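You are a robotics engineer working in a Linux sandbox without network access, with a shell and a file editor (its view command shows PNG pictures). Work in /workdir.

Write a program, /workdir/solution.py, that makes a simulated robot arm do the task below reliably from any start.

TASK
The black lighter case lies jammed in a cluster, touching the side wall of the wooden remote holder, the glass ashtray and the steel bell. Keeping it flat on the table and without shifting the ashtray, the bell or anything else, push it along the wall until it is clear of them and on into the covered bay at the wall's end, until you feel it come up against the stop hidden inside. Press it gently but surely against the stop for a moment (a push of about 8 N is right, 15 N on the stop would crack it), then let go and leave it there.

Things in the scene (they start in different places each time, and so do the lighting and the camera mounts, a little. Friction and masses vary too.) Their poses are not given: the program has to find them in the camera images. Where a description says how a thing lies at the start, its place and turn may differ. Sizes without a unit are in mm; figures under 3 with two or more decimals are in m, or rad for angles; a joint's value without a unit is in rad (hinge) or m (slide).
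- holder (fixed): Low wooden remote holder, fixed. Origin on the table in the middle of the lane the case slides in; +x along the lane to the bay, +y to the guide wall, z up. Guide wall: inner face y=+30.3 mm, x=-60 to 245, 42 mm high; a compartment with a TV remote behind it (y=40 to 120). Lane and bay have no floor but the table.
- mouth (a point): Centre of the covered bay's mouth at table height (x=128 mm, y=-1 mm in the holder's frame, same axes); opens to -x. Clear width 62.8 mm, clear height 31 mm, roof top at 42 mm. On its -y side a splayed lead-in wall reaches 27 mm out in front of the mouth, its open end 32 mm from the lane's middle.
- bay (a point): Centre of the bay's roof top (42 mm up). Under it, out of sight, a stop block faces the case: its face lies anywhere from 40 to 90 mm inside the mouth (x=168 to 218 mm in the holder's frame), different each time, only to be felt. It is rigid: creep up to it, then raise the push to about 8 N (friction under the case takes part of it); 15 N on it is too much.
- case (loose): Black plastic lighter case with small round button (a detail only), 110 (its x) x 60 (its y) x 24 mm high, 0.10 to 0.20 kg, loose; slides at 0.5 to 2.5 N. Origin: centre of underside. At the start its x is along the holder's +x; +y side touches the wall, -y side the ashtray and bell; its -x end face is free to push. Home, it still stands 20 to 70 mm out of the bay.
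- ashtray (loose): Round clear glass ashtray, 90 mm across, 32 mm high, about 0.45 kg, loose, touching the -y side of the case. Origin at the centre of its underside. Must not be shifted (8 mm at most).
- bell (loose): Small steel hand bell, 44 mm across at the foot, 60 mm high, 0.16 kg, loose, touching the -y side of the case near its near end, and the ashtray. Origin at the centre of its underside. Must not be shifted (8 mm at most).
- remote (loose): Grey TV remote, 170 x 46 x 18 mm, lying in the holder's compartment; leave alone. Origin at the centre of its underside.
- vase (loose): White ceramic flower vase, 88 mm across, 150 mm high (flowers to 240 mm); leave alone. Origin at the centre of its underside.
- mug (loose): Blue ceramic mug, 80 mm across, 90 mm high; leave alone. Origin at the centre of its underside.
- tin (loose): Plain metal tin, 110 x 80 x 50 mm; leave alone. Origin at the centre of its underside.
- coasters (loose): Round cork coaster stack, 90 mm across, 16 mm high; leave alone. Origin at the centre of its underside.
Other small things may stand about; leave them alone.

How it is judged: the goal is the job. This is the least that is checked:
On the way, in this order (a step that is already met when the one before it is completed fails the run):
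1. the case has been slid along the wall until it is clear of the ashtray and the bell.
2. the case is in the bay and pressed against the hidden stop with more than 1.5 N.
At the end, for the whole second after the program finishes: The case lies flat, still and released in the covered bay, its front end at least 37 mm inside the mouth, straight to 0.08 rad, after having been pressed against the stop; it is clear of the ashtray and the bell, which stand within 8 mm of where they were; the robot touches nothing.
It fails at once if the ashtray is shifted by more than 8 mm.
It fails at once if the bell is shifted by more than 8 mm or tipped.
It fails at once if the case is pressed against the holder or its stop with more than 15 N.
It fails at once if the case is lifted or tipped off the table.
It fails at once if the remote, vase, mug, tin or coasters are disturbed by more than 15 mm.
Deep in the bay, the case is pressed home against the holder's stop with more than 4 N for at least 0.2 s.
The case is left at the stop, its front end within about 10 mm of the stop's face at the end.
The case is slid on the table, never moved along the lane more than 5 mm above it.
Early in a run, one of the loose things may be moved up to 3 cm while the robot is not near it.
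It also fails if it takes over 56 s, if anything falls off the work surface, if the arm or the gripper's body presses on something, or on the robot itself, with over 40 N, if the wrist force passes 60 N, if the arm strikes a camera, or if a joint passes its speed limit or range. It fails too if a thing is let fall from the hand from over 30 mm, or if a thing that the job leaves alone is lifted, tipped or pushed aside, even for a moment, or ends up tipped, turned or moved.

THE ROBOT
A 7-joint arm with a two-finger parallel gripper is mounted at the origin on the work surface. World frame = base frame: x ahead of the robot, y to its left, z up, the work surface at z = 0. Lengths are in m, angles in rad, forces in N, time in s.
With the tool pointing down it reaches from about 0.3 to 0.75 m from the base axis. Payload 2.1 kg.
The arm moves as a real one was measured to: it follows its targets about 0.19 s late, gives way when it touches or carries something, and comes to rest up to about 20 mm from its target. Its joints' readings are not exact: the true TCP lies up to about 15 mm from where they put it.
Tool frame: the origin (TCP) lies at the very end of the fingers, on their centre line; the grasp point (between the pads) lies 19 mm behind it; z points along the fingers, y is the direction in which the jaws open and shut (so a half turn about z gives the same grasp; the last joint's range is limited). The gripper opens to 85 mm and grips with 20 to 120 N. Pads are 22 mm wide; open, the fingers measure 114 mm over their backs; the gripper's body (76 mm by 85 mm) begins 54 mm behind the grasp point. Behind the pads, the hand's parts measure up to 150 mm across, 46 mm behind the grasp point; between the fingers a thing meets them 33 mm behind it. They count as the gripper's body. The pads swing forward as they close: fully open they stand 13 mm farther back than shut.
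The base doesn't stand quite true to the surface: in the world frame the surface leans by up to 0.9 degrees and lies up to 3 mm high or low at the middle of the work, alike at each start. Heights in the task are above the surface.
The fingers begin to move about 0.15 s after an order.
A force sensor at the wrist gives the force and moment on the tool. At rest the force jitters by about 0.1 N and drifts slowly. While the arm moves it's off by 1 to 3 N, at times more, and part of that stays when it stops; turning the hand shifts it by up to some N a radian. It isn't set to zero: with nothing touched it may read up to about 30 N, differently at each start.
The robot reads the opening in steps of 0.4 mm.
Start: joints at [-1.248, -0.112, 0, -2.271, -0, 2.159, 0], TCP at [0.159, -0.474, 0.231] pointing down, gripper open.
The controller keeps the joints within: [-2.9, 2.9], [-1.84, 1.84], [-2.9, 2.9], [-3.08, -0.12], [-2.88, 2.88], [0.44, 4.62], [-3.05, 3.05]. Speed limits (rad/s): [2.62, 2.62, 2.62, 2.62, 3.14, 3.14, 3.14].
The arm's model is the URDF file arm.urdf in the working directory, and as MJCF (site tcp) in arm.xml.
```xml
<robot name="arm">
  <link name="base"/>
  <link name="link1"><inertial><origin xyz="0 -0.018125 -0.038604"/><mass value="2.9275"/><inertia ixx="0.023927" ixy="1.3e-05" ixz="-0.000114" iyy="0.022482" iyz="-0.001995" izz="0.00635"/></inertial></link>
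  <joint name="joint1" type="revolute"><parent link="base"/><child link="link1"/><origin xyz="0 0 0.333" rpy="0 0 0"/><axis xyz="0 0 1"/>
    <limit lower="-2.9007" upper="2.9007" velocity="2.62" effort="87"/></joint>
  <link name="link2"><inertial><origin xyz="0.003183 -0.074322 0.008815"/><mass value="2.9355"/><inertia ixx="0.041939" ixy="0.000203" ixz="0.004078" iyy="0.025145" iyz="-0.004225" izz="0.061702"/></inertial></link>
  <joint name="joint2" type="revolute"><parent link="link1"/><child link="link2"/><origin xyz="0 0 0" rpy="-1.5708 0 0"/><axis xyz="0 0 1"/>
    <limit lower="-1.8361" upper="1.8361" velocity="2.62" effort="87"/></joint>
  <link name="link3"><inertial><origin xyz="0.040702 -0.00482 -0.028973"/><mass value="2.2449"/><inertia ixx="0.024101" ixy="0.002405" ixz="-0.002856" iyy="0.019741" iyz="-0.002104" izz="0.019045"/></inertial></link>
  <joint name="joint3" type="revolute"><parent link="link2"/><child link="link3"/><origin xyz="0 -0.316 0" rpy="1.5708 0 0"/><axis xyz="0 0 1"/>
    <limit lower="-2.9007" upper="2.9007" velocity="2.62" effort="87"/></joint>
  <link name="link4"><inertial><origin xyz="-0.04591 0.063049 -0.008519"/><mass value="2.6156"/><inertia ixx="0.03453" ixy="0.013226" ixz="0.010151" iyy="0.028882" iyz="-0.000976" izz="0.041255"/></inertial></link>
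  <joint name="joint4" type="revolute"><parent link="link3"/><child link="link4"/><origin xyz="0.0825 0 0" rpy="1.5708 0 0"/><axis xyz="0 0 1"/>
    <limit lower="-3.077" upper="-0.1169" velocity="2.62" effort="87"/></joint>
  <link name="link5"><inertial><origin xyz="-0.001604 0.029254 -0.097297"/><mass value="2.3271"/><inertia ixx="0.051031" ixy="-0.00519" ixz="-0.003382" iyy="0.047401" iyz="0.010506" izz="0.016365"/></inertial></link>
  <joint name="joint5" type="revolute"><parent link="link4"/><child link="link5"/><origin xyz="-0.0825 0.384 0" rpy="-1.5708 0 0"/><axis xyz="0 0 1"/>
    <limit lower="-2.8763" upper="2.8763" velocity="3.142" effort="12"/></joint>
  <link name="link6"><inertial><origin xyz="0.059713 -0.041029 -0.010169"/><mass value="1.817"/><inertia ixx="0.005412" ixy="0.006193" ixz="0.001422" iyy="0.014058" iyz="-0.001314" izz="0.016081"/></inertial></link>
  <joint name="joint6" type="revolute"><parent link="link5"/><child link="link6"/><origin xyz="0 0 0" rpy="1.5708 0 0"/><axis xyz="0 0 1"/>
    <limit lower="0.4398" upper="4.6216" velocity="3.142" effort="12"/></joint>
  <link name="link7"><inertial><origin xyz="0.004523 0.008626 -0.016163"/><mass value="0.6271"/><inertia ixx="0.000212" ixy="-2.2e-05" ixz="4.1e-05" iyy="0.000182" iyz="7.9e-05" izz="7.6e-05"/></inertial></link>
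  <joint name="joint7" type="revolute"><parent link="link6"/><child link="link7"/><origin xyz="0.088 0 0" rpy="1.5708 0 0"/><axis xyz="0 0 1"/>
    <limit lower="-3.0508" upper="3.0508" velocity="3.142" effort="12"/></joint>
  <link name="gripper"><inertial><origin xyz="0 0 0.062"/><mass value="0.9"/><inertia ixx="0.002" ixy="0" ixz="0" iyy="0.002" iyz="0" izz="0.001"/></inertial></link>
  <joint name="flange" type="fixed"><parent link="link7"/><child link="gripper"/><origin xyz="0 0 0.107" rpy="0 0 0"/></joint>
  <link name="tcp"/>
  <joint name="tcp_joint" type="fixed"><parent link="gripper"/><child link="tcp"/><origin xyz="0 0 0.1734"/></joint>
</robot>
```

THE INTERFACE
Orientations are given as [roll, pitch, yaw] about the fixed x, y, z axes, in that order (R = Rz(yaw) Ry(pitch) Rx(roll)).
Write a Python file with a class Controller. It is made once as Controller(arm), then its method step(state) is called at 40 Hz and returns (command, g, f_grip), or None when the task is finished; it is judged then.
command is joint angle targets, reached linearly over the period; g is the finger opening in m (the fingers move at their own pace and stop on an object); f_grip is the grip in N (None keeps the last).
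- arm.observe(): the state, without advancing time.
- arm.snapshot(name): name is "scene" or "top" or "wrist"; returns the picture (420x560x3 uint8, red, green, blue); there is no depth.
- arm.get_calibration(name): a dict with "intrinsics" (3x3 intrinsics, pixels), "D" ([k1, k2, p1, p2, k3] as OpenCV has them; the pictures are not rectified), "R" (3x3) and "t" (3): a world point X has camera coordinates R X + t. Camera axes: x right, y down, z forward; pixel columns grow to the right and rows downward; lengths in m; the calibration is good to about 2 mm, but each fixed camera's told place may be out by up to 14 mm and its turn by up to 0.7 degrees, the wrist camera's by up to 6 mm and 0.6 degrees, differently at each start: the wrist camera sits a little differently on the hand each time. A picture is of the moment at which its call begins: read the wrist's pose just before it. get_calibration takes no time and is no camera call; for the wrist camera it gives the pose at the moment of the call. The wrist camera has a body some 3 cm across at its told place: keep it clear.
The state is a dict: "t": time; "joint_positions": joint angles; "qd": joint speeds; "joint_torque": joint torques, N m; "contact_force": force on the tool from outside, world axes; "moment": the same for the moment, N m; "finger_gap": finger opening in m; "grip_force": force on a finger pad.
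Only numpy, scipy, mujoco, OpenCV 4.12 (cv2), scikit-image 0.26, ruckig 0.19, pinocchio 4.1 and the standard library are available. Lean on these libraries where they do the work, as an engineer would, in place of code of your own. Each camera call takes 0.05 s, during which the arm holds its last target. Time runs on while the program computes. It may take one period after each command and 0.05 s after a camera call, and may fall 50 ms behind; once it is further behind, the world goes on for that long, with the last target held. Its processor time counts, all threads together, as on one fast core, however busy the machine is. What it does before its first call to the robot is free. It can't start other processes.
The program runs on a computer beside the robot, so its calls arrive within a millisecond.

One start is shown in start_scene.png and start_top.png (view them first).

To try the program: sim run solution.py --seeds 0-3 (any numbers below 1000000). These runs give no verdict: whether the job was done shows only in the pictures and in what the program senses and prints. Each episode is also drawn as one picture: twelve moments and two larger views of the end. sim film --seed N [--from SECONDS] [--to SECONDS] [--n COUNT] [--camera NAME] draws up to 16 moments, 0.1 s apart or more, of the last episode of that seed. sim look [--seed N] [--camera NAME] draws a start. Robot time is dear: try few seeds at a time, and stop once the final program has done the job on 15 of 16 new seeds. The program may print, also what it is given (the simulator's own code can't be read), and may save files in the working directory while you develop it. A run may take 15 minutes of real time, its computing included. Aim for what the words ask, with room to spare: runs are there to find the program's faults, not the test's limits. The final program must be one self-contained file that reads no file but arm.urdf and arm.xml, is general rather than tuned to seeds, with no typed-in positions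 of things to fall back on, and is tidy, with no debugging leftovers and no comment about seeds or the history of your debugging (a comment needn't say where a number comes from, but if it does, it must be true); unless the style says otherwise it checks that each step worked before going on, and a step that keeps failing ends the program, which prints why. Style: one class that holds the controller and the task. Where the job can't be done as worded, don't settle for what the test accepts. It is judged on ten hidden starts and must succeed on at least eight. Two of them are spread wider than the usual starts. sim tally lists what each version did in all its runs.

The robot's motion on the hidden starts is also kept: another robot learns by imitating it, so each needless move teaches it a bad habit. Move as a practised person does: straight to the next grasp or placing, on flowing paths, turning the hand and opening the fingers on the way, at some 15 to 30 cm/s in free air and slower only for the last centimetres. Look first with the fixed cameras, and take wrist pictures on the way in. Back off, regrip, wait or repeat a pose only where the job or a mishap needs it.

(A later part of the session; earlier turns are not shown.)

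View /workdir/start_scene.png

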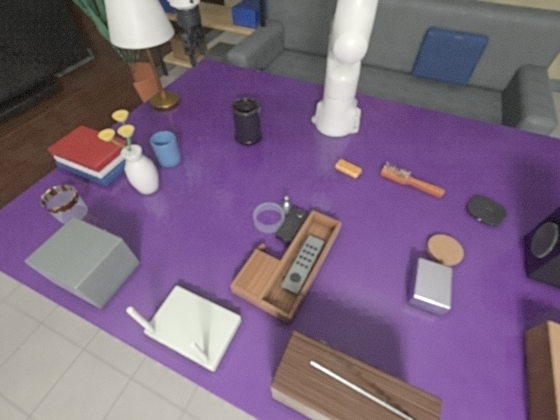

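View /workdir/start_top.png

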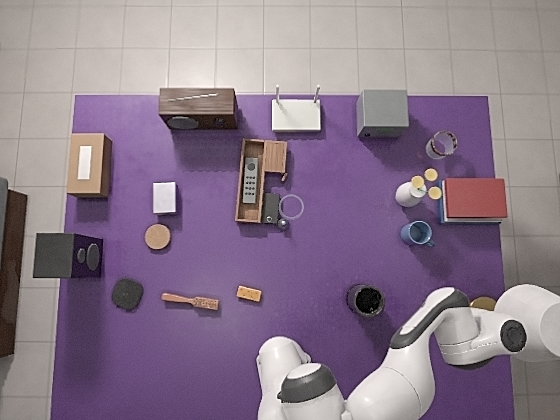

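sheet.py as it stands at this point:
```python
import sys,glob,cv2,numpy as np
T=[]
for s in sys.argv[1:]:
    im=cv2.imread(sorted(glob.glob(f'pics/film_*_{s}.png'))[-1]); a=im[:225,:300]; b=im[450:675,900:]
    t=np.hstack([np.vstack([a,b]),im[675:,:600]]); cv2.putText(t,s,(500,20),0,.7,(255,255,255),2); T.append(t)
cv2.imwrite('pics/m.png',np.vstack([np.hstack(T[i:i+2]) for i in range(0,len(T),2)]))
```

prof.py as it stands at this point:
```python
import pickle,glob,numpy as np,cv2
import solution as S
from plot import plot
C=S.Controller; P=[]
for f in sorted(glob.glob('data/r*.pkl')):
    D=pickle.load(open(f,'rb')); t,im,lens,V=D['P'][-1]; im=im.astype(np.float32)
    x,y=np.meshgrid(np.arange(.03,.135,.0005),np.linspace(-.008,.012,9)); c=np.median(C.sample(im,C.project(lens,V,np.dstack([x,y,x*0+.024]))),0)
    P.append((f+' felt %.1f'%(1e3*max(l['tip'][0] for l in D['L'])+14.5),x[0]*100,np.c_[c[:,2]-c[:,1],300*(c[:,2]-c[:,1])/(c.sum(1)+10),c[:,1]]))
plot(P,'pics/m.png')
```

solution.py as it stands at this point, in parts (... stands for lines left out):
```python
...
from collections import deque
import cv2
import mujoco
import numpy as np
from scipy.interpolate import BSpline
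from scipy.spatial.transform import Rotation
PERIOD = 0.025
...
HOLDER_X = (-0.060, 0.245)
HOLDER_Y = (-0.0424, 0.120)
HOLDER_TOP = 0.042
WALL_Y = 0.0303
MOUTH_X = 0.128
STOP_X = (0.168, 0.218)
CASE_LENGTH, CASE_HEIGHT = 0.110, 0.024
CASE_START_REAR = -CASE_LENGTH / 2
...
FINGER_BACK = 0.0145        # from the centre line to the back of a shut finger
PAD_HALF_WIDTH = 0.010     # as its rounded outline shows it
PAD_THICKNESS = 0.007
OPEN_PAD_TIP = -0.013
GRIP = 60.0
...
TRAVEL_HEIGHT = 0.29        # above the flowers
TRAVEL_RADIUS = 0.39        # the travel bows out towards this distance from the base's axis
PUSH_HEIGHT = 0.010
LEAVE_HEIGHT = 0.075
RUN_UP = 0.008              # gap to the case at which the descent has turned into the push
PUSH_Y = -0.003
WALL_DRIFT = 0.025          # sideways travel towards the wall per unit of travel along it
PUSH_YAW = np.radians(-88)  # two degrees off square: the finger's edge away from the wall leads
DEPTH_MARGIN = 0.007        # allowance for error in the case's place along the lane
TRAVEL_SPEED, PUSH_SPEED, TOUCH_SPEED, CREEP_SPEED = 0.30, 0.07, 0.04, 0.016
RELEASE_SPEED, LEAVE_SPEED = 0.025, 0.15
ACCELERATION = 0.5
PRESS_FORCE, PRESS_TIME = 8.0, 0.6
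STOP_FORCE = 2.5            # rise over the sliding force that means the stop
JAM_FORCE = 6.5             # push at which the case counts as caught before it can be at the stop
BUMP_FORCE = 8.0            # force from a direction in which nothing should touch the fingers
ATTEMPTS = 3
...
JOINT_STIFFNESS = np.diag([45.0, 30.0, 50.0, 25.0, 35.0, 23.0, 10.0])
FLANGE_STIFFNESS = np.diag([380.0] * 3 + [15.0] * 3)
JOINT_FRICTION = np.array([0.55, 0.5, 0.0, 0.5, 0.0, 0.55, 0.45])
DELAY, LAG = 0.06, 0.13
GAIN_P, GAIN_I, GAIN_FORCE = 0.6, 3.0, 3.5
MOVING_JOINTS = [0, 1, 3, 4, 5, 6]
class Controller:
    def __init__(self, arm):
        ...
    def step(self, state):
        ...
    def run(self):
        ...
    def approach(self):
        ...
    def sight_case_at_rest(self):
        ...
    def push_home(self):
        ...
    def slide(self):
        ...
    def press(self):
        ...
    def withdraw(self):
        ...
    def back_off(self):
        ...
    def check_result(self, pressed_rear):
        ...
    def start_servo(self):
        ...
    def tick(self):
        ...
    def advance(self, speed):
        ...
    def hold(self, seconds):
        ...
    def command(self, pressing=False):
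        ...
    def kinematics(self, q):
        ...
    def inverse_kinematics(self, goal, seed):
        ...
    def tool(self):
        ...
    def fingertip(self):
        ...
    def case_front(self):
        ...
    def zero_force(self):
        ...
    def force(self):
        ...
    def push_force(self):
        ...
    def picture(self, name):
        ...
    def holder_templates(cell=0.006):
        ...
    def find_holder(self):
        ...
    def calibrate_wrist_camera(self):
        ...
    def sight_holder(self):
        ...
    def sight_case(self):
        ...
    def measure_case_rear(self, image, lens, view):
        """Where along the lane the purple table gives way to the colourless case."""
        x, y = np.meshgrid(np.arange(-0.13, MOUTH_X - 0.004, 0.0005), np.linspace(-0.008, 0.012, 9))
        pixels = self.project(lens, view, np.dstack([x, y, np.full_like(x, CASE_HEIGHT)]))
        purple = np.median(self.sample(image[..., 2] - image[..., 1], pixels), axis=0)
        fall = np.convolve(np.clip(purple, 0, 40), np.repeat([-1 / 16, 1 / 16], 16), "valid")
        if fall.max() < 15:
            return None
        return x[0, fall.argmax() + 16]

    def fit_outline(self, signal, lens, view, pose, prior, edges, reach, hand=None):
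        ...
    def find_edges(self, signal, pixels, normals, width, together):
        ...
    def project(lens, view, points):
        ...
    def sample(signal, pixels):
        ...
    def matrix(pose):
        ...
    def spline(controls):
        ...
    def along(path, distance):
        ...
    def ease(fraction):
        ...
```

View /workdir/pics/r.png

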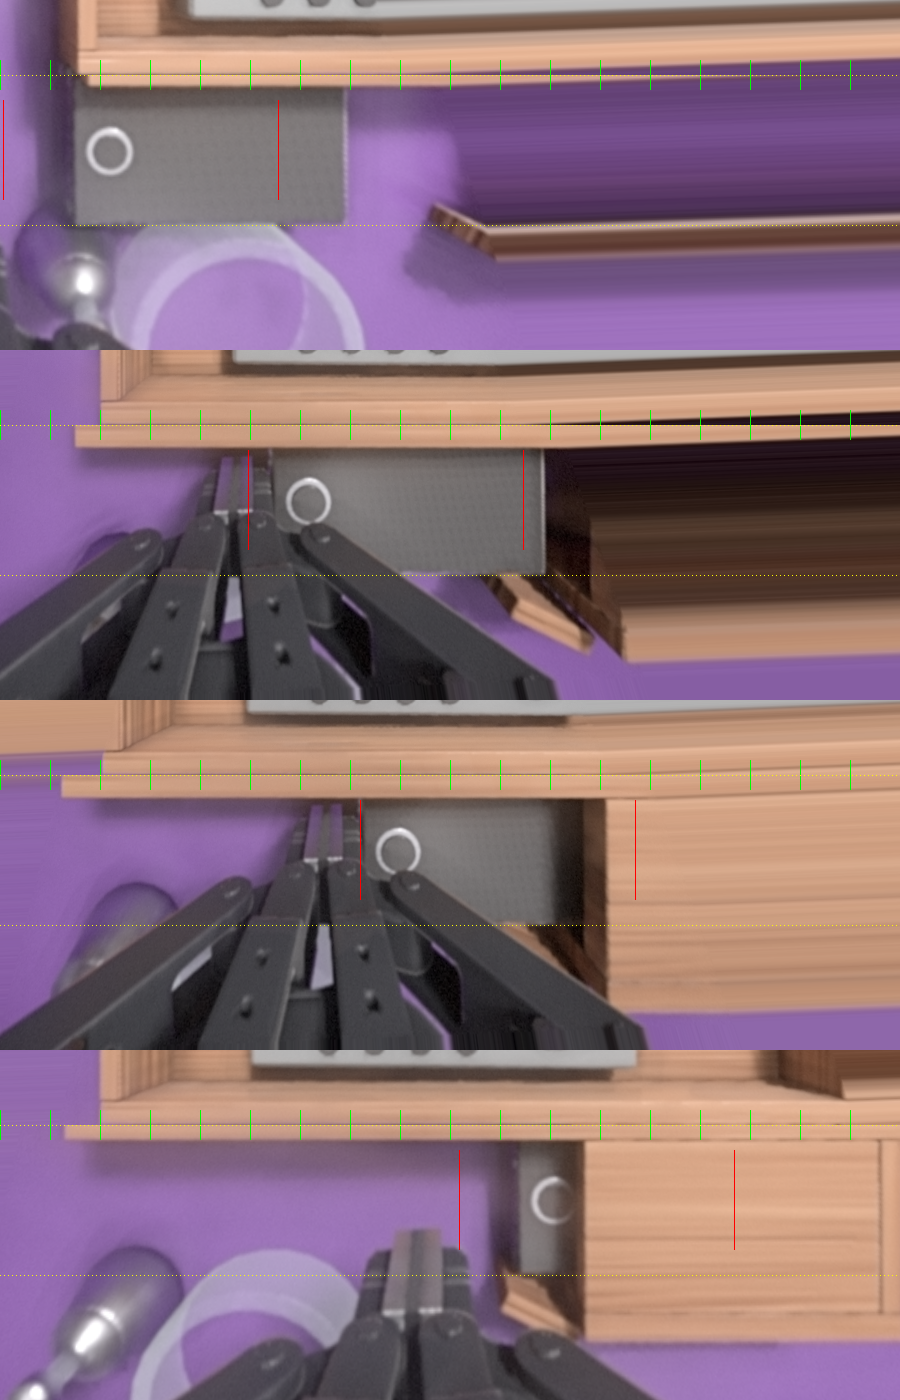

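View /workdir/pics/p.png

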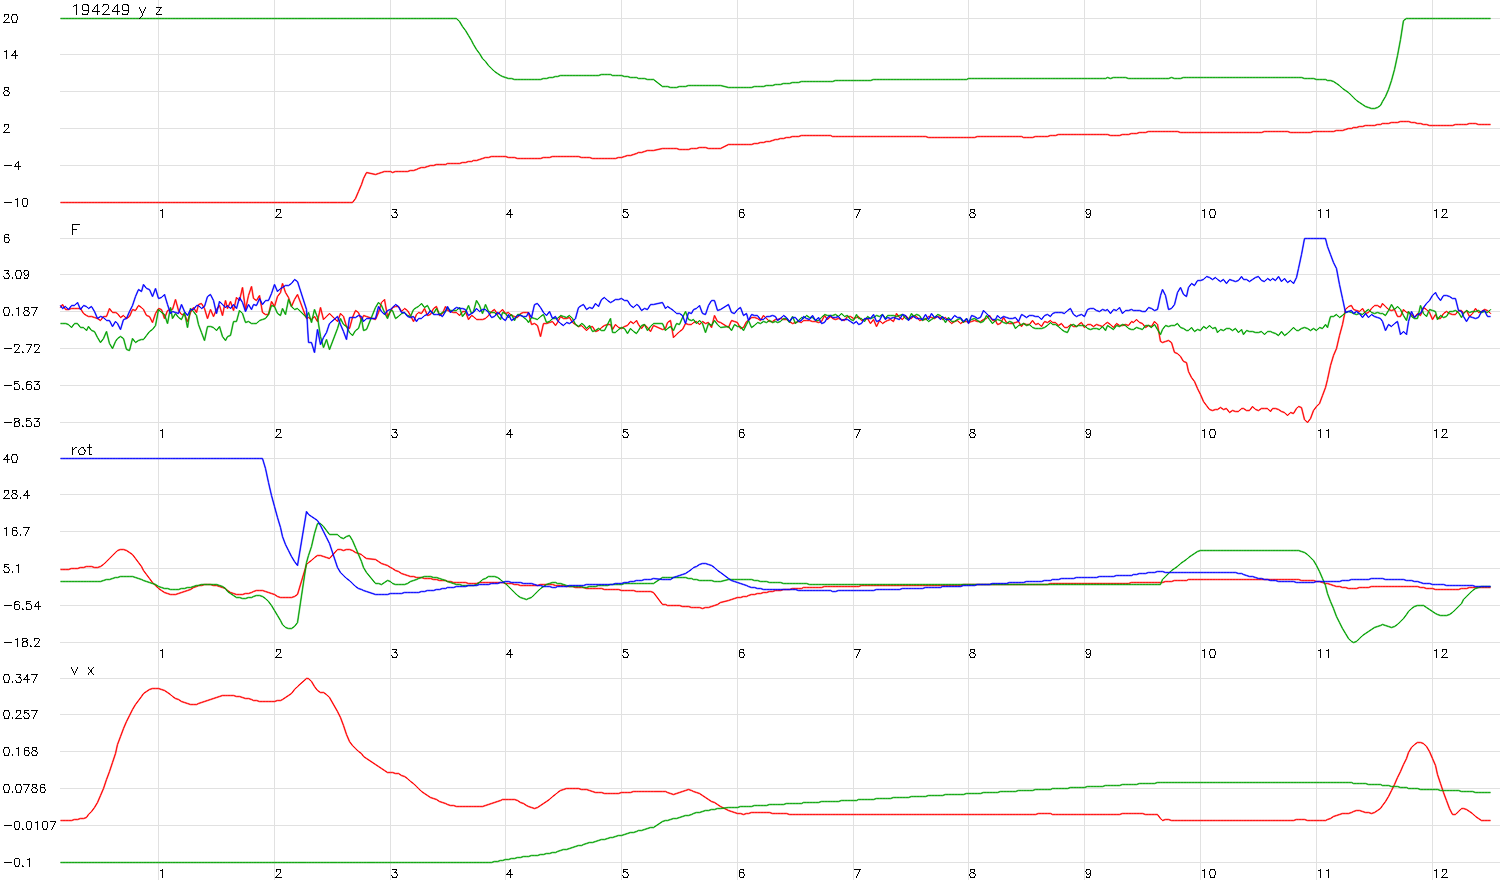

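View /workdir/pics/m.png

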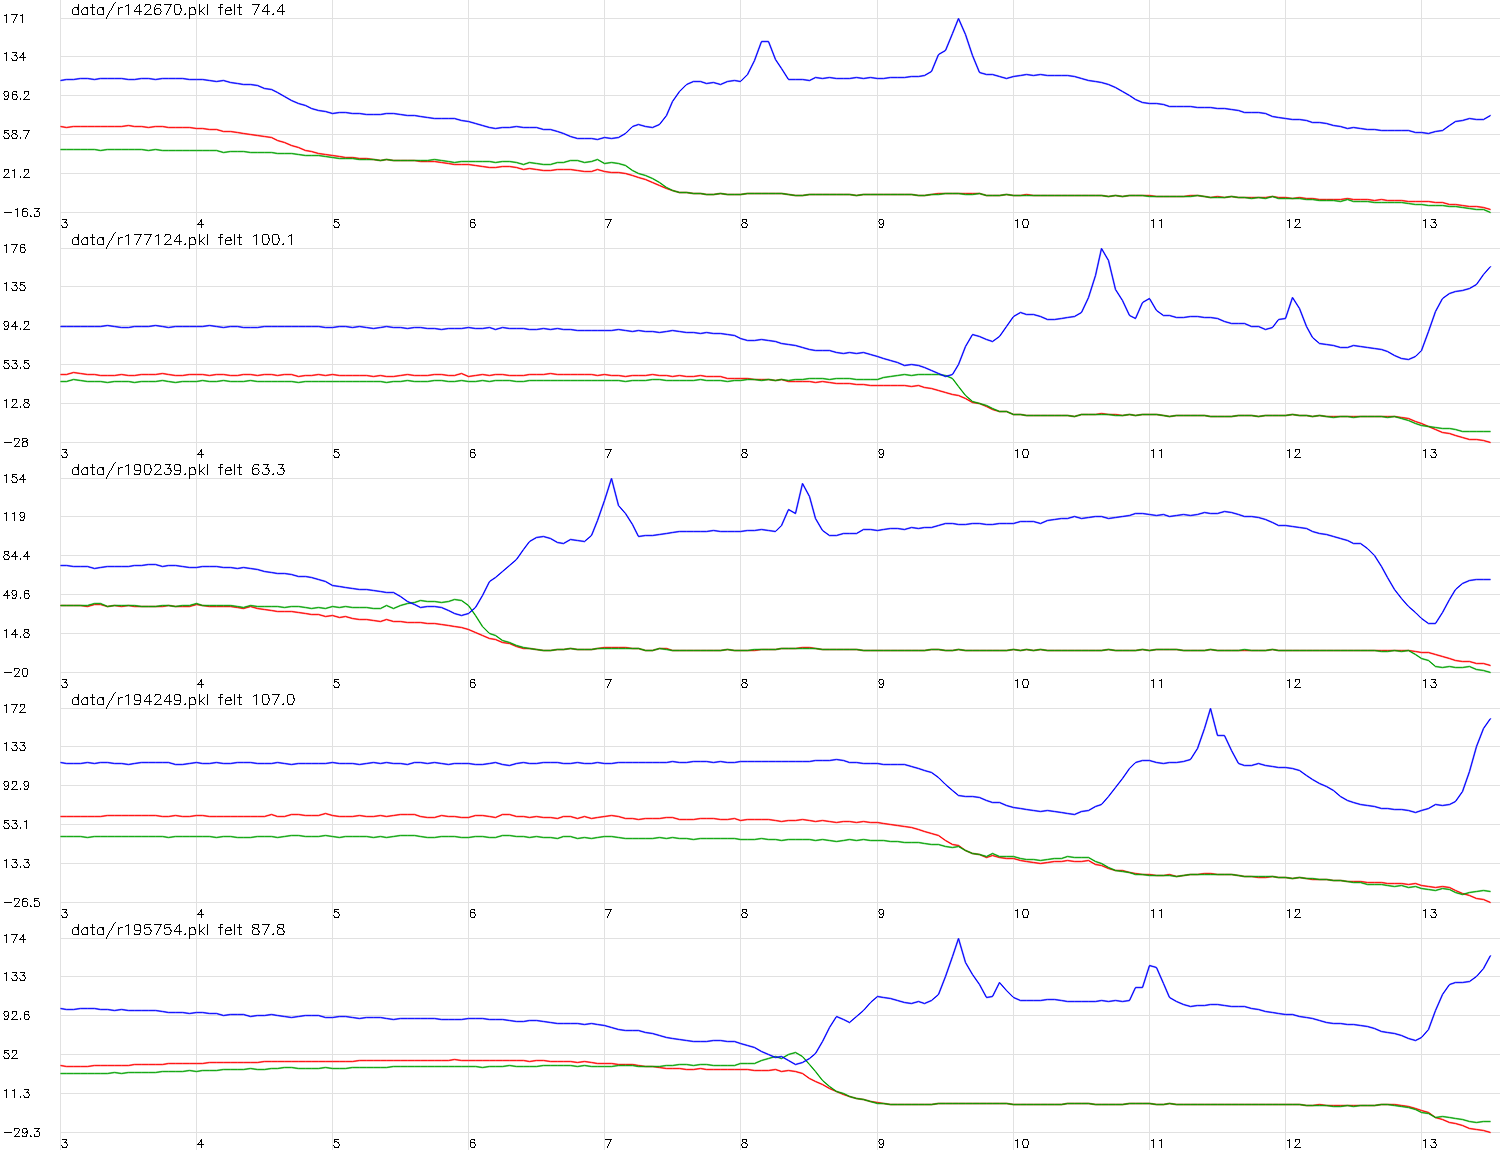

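```bash
cd /workdir; cp solution.py v1_solution.py; python - <<'E'
s=open('solution.py').read()
a=s.index("        purple = np.median("); b=s.index("        return x[0, fall.argmax()")
s=s[:a]+'''        red, green, blue = np.median(self.sample(image, pixels), axis=0).T
        # Capped so low that the table counts as fully purple even in deep shade.
        purple = np.clip((blue - green) / (red + green + blue + 10) / 0.055, 0, 1)
        fall = np.convolve(purple, np.repeat([-1 / 16, 1 / 16], 16), "valid")
        if fall.max() < 0.4:
            return None
'''+s[b:]
open('solution.py','w').write(s)
E
cat > chk.py <<'E'
import pickle,glob,numpy as np
import solution as S, v1_solution as O
n=S.Controller(None);o=O.Controller(None)
for f in sorted(glob.glob('data/r*.pkl')):
    D=pickle.load(open(f,'rb'))
    print(f,'felt %.1f'%(1e3*max(l['tip'][0] for l in D['L'])+14.5),['%.1f>%.1f'%tuple(1e3*c.measure_case_rear(p[1].astype(np.float32),p[2],p[3]) for c in(o,n)) for p in D['P'][:3]+D['P'][-1:]])
E
python chk.py; python off.py | grep -o 'rear [^ ]*' | xargs
```

```text
data/r142670.pkl felt 74.4 ['-62.0>-59.5', '-63.0>-61.0', '-64.0>-62.5', '73.5>74.5']
data/r177124.pkl felt 100.1 ['-50.0>-48.0', '-49.5>-47.5', '-49.5>-48.0', '97.0>98.5']
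data/r190239.pkl felt 63.3 ['-64.0>-60.5', '-65.0>-62.0', '-67.0>-64.0', '61.5>62.5']
data/r194249.pkl felt 107.0 ['-66.5>-64.5', '-68.5>-67.0', '-70.5>-70.0', '96.5>107.0']
data/r195754.pkl felt 87.8 ['-53.5>-51.5', '-53.0>-52.0', '-52.5>-51.0', '86.5>88.0']
rear -47.5 rear -48.0 rear -47.0 rear -48.0 rear -46.0 rear -46.0 rear -50.5 rear -49.5 rear -49.5 rear -50.0 rear -49.0 rear -49.0 rear -58.5 rear -57.0 rear -57.5 rear -58.5 rear -56.0 rear -55.5
```

```bash
cd /workdir; for r in 200-207 208-215; do sim run solution.py --seeds $r | grep -v -e drawn -e printed: | sed 's/peaks (.*limit)://' | paste - - - ; done; python sheet.py 200 201 202 203 204 205 206 207; mv pics/m.png pics/m2.png; python sheet.py 208 209 210 211 212 213 214 215
```

View /workdir/pics/m2.png

View /workdir/pics/m.png

```text
seed 200: ran (12.52 s)	   {'wrist_N': 11.14, 'joint_speed': 0.38}	    Done: the case was pressed home and lies 70 mm inside the mouth.
seed 201: ran (13.12 s)	   {'wrist_N': 9.71, 'joint_speed': 0.34}	    Done: the case was pressed home and lies 75 mm inside the mouth.
seed 202: ran (11.64 s, 0.07 s of it while the program computed)	   {'wrist_N': 9.71, 'joint_speed': 0.31}	    Done: the case was pressed home and lies 56 mm inside the mouth.
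seed 203: ran (12.17 s, 0.07 s of it while the program computed)	   {'wrist_N': 9.61, 'joint_speed': 0.36}	    Done: the case was pressed home and lies 57 mm inside the mouth.
seed 204: ran (11.25 s)	   {'wrist_N': 9.32, 'joint_speed': 0.37}	    Done: the case was pressed home and lies 40 mm inside the mouth.
seed 205: ran (12.6 s)	   {'wrist_N': 10.32, 'joint_speed': 0.37}	    Done: the case was pressed home and lies 62 mm inside the mouth.
seed 206: ran (14.05 s)	   {'wrist_N': 10.92, 'joint_speed': 0.36}	    Done: the case was pressed home and lies 86 mm inside the mouth.
seed 207: ran (13.32 s, 0.07 s of it while the program computed)	   {'wrist_N': 10.65, 'joint_speed': 0.32}	    Done: the case was pressed home and lies 82 mm inside the mouth.
8 run		
seed 208: ran (14.11 s, 0.06 s of it while the program computed)	   {'wrist_N': 10.96, 'joint_speed': 0.35}	    Done: the case was pressed home and lies 87 mm inside the mouth.
seed 209: ran (11.6 s)	   {'wrist_N': 8.64, 'joint_speed': 0.41}	    Done: the case was pressed home and lies 48 mm inside the mouth.
seed 210: ran (10.84 s, 0.07 s of it while the program computed)	   {'wrist_N': 8.92, 'joint_speed': 0.34}	    Done: the case was pressed home and lies 42 mm inside the mouth.
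seed 211: ran (11.62 s)	   {'wrist_N': 10.01, 'joint_speed': 0.32}	    Done: the case was pressed home and lies 57 mm inside the mouth.
seed 212: ran (11.45 s)	   {'wrist_N': 9.01, 'joint_speed': 0.35}	    Done: the case was pressed home and lies 50 mm inside the mouth.
seed 213: ran (12.47 s)	   {'wrist_N': 10.19, 'joint_speed': 0.34}	    Done: the case was pressed home and lies 61 mm inside the mouth.
seed 214: ran (12.1 s)	   {'wrist_N': 8.27, 'joint_speed': 0.36}	    Done: the case was pressed home and lies 64 mm inside the mouth.
seed 215: ran (12.45 s)	   {'wrist_N': 10.07, 'joint_speed': 0.31}	    Done: the case was pressed home and lies 67 mm inside the mouth.
8 run
```

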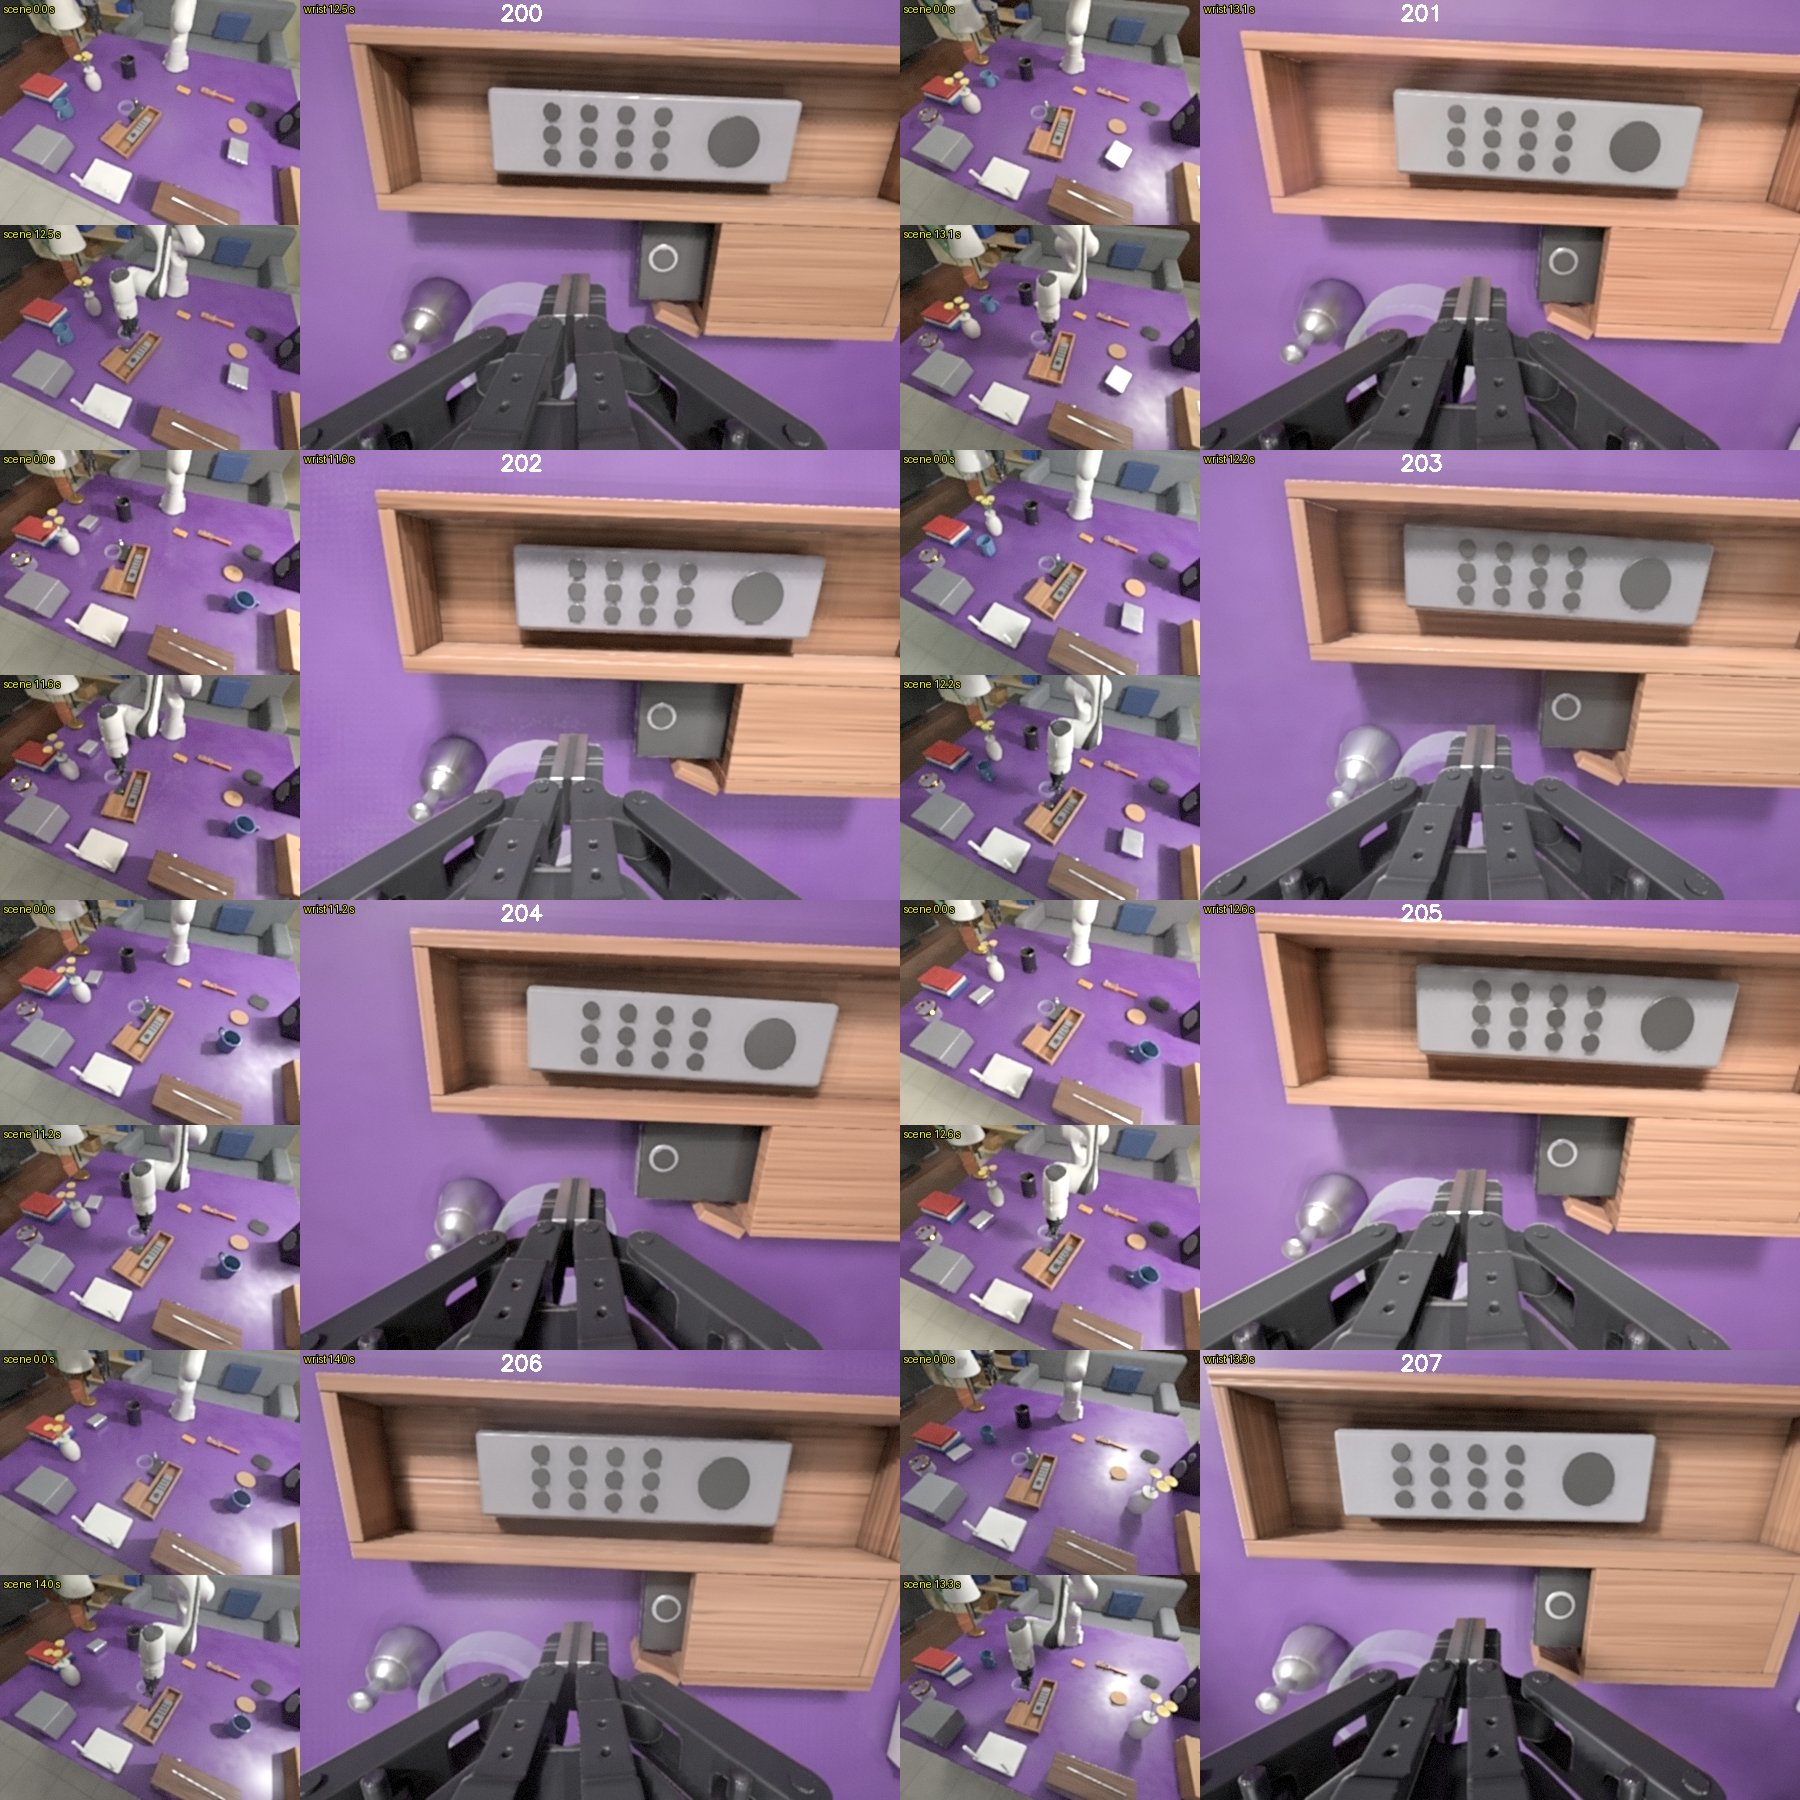

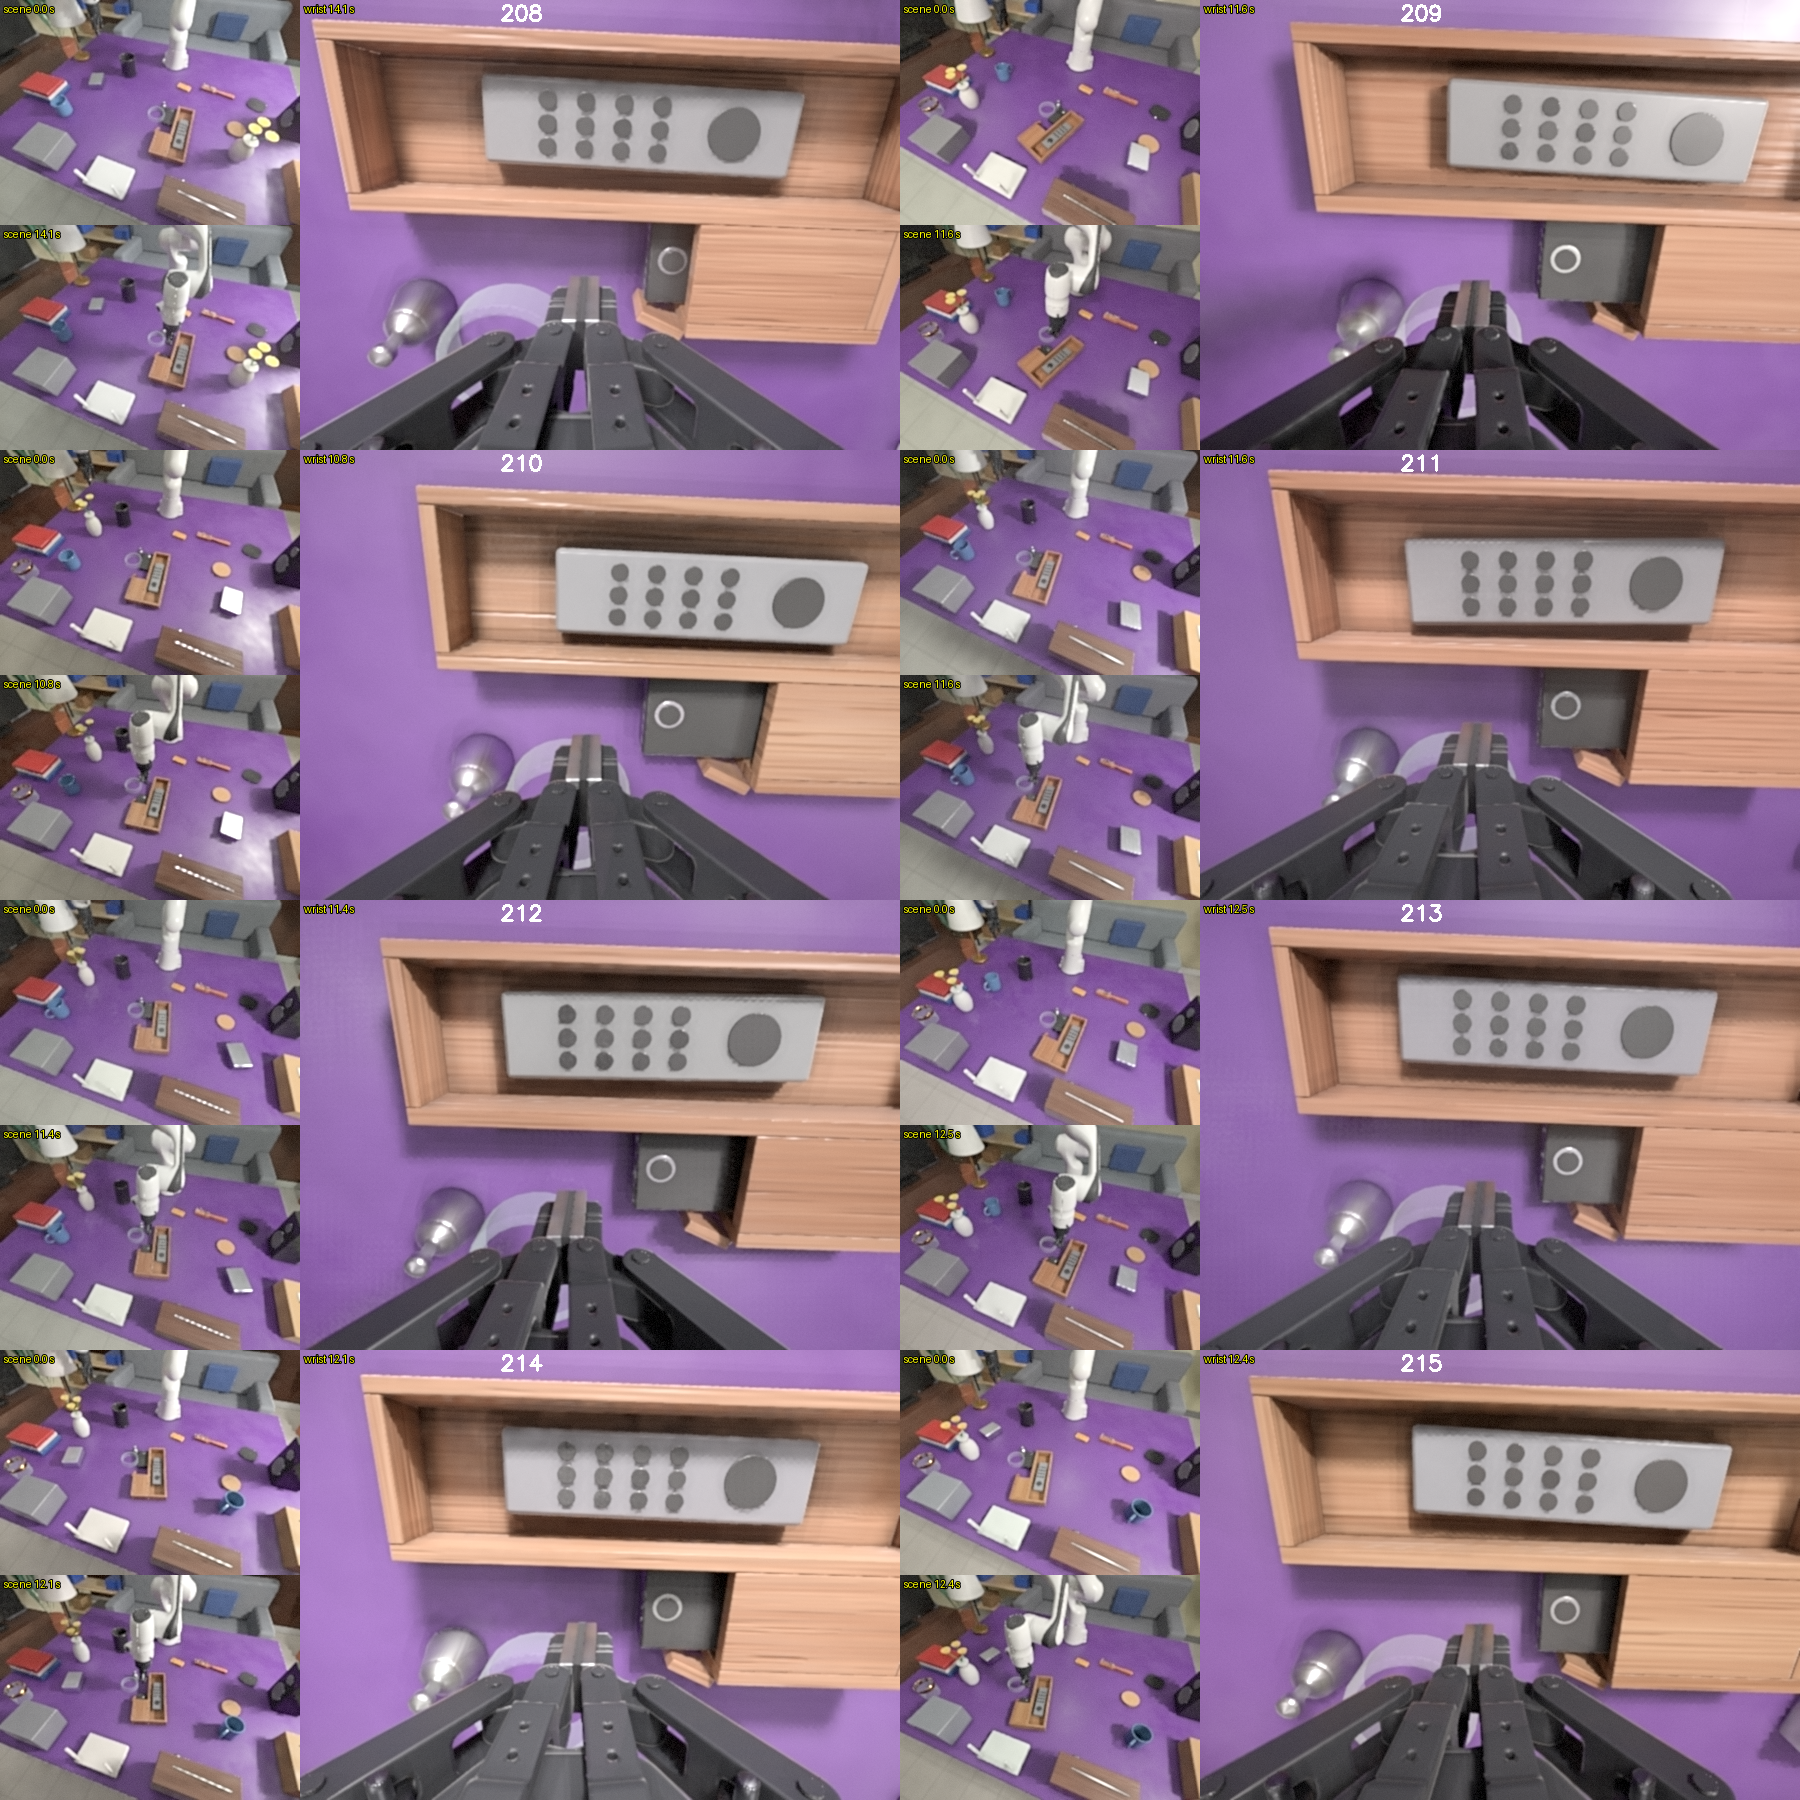

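```bash
cd /workdir; sim tally | cut -c1-200 | tail -20; mkdir -p scratch; for f in *.py *.txt data; do [ $f = solution.py ] || mv $f scratch/; done; rm -rf __pycache__; grep -niE 'seed|debug|pickle|open\(' solution.py; ls
```

```text
version 1, probe.py: 8 runs, on seeds 0-7; peak wrist force 0 N, highest fall 0 mm, largest shift of a thing to be left alone 0 mm
version 2, probe2.py: 3 runs, on seeds 0-2; peak wrist force 2 N, highest fall 0 mm, largest shift of a thing to be left alone 0 mm
version 3, dev.py: 2 runs, on seeds 0-1; peak wrist force 13 N, highest fall 0 mm, largest shift of a thing to be left alone 0 mm
version 4, dev.py: 3 runs, on seeds 1-3; peak wrist force 10 N, highest fall 0 mm, largest shift of a thing to be left alone 0 mm
version 5, solution.py: 16 runs, on seeds 100-115; peak wrist force 11 N, highest fall 0 mm, largest shift of a thing to be left alone 0 mm
version 6, dev.py: 1 runs, on seeds 106; peak wrist force 11 N, highest fall 0 mm, largest shift of a thing to be left alone 0 mm
version 7, solution.py as it stands: 16 runs, on seeds 200-215; peak wrist force 11 N, highest fall 0 mm, largest shift of a thing to be left alone 0 mm
311:    def inverse_kinematics(self, goal, seed):
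312:        q = seed.copy()
318:        if np.any(q < low + 0.03) or np.any(q > high - 0.03) or np.abs(q - seed).max() > 0.3:
arm.urdf
arm.xml
pics
scratch
solution.py
start_scene.png
start_top.png
```

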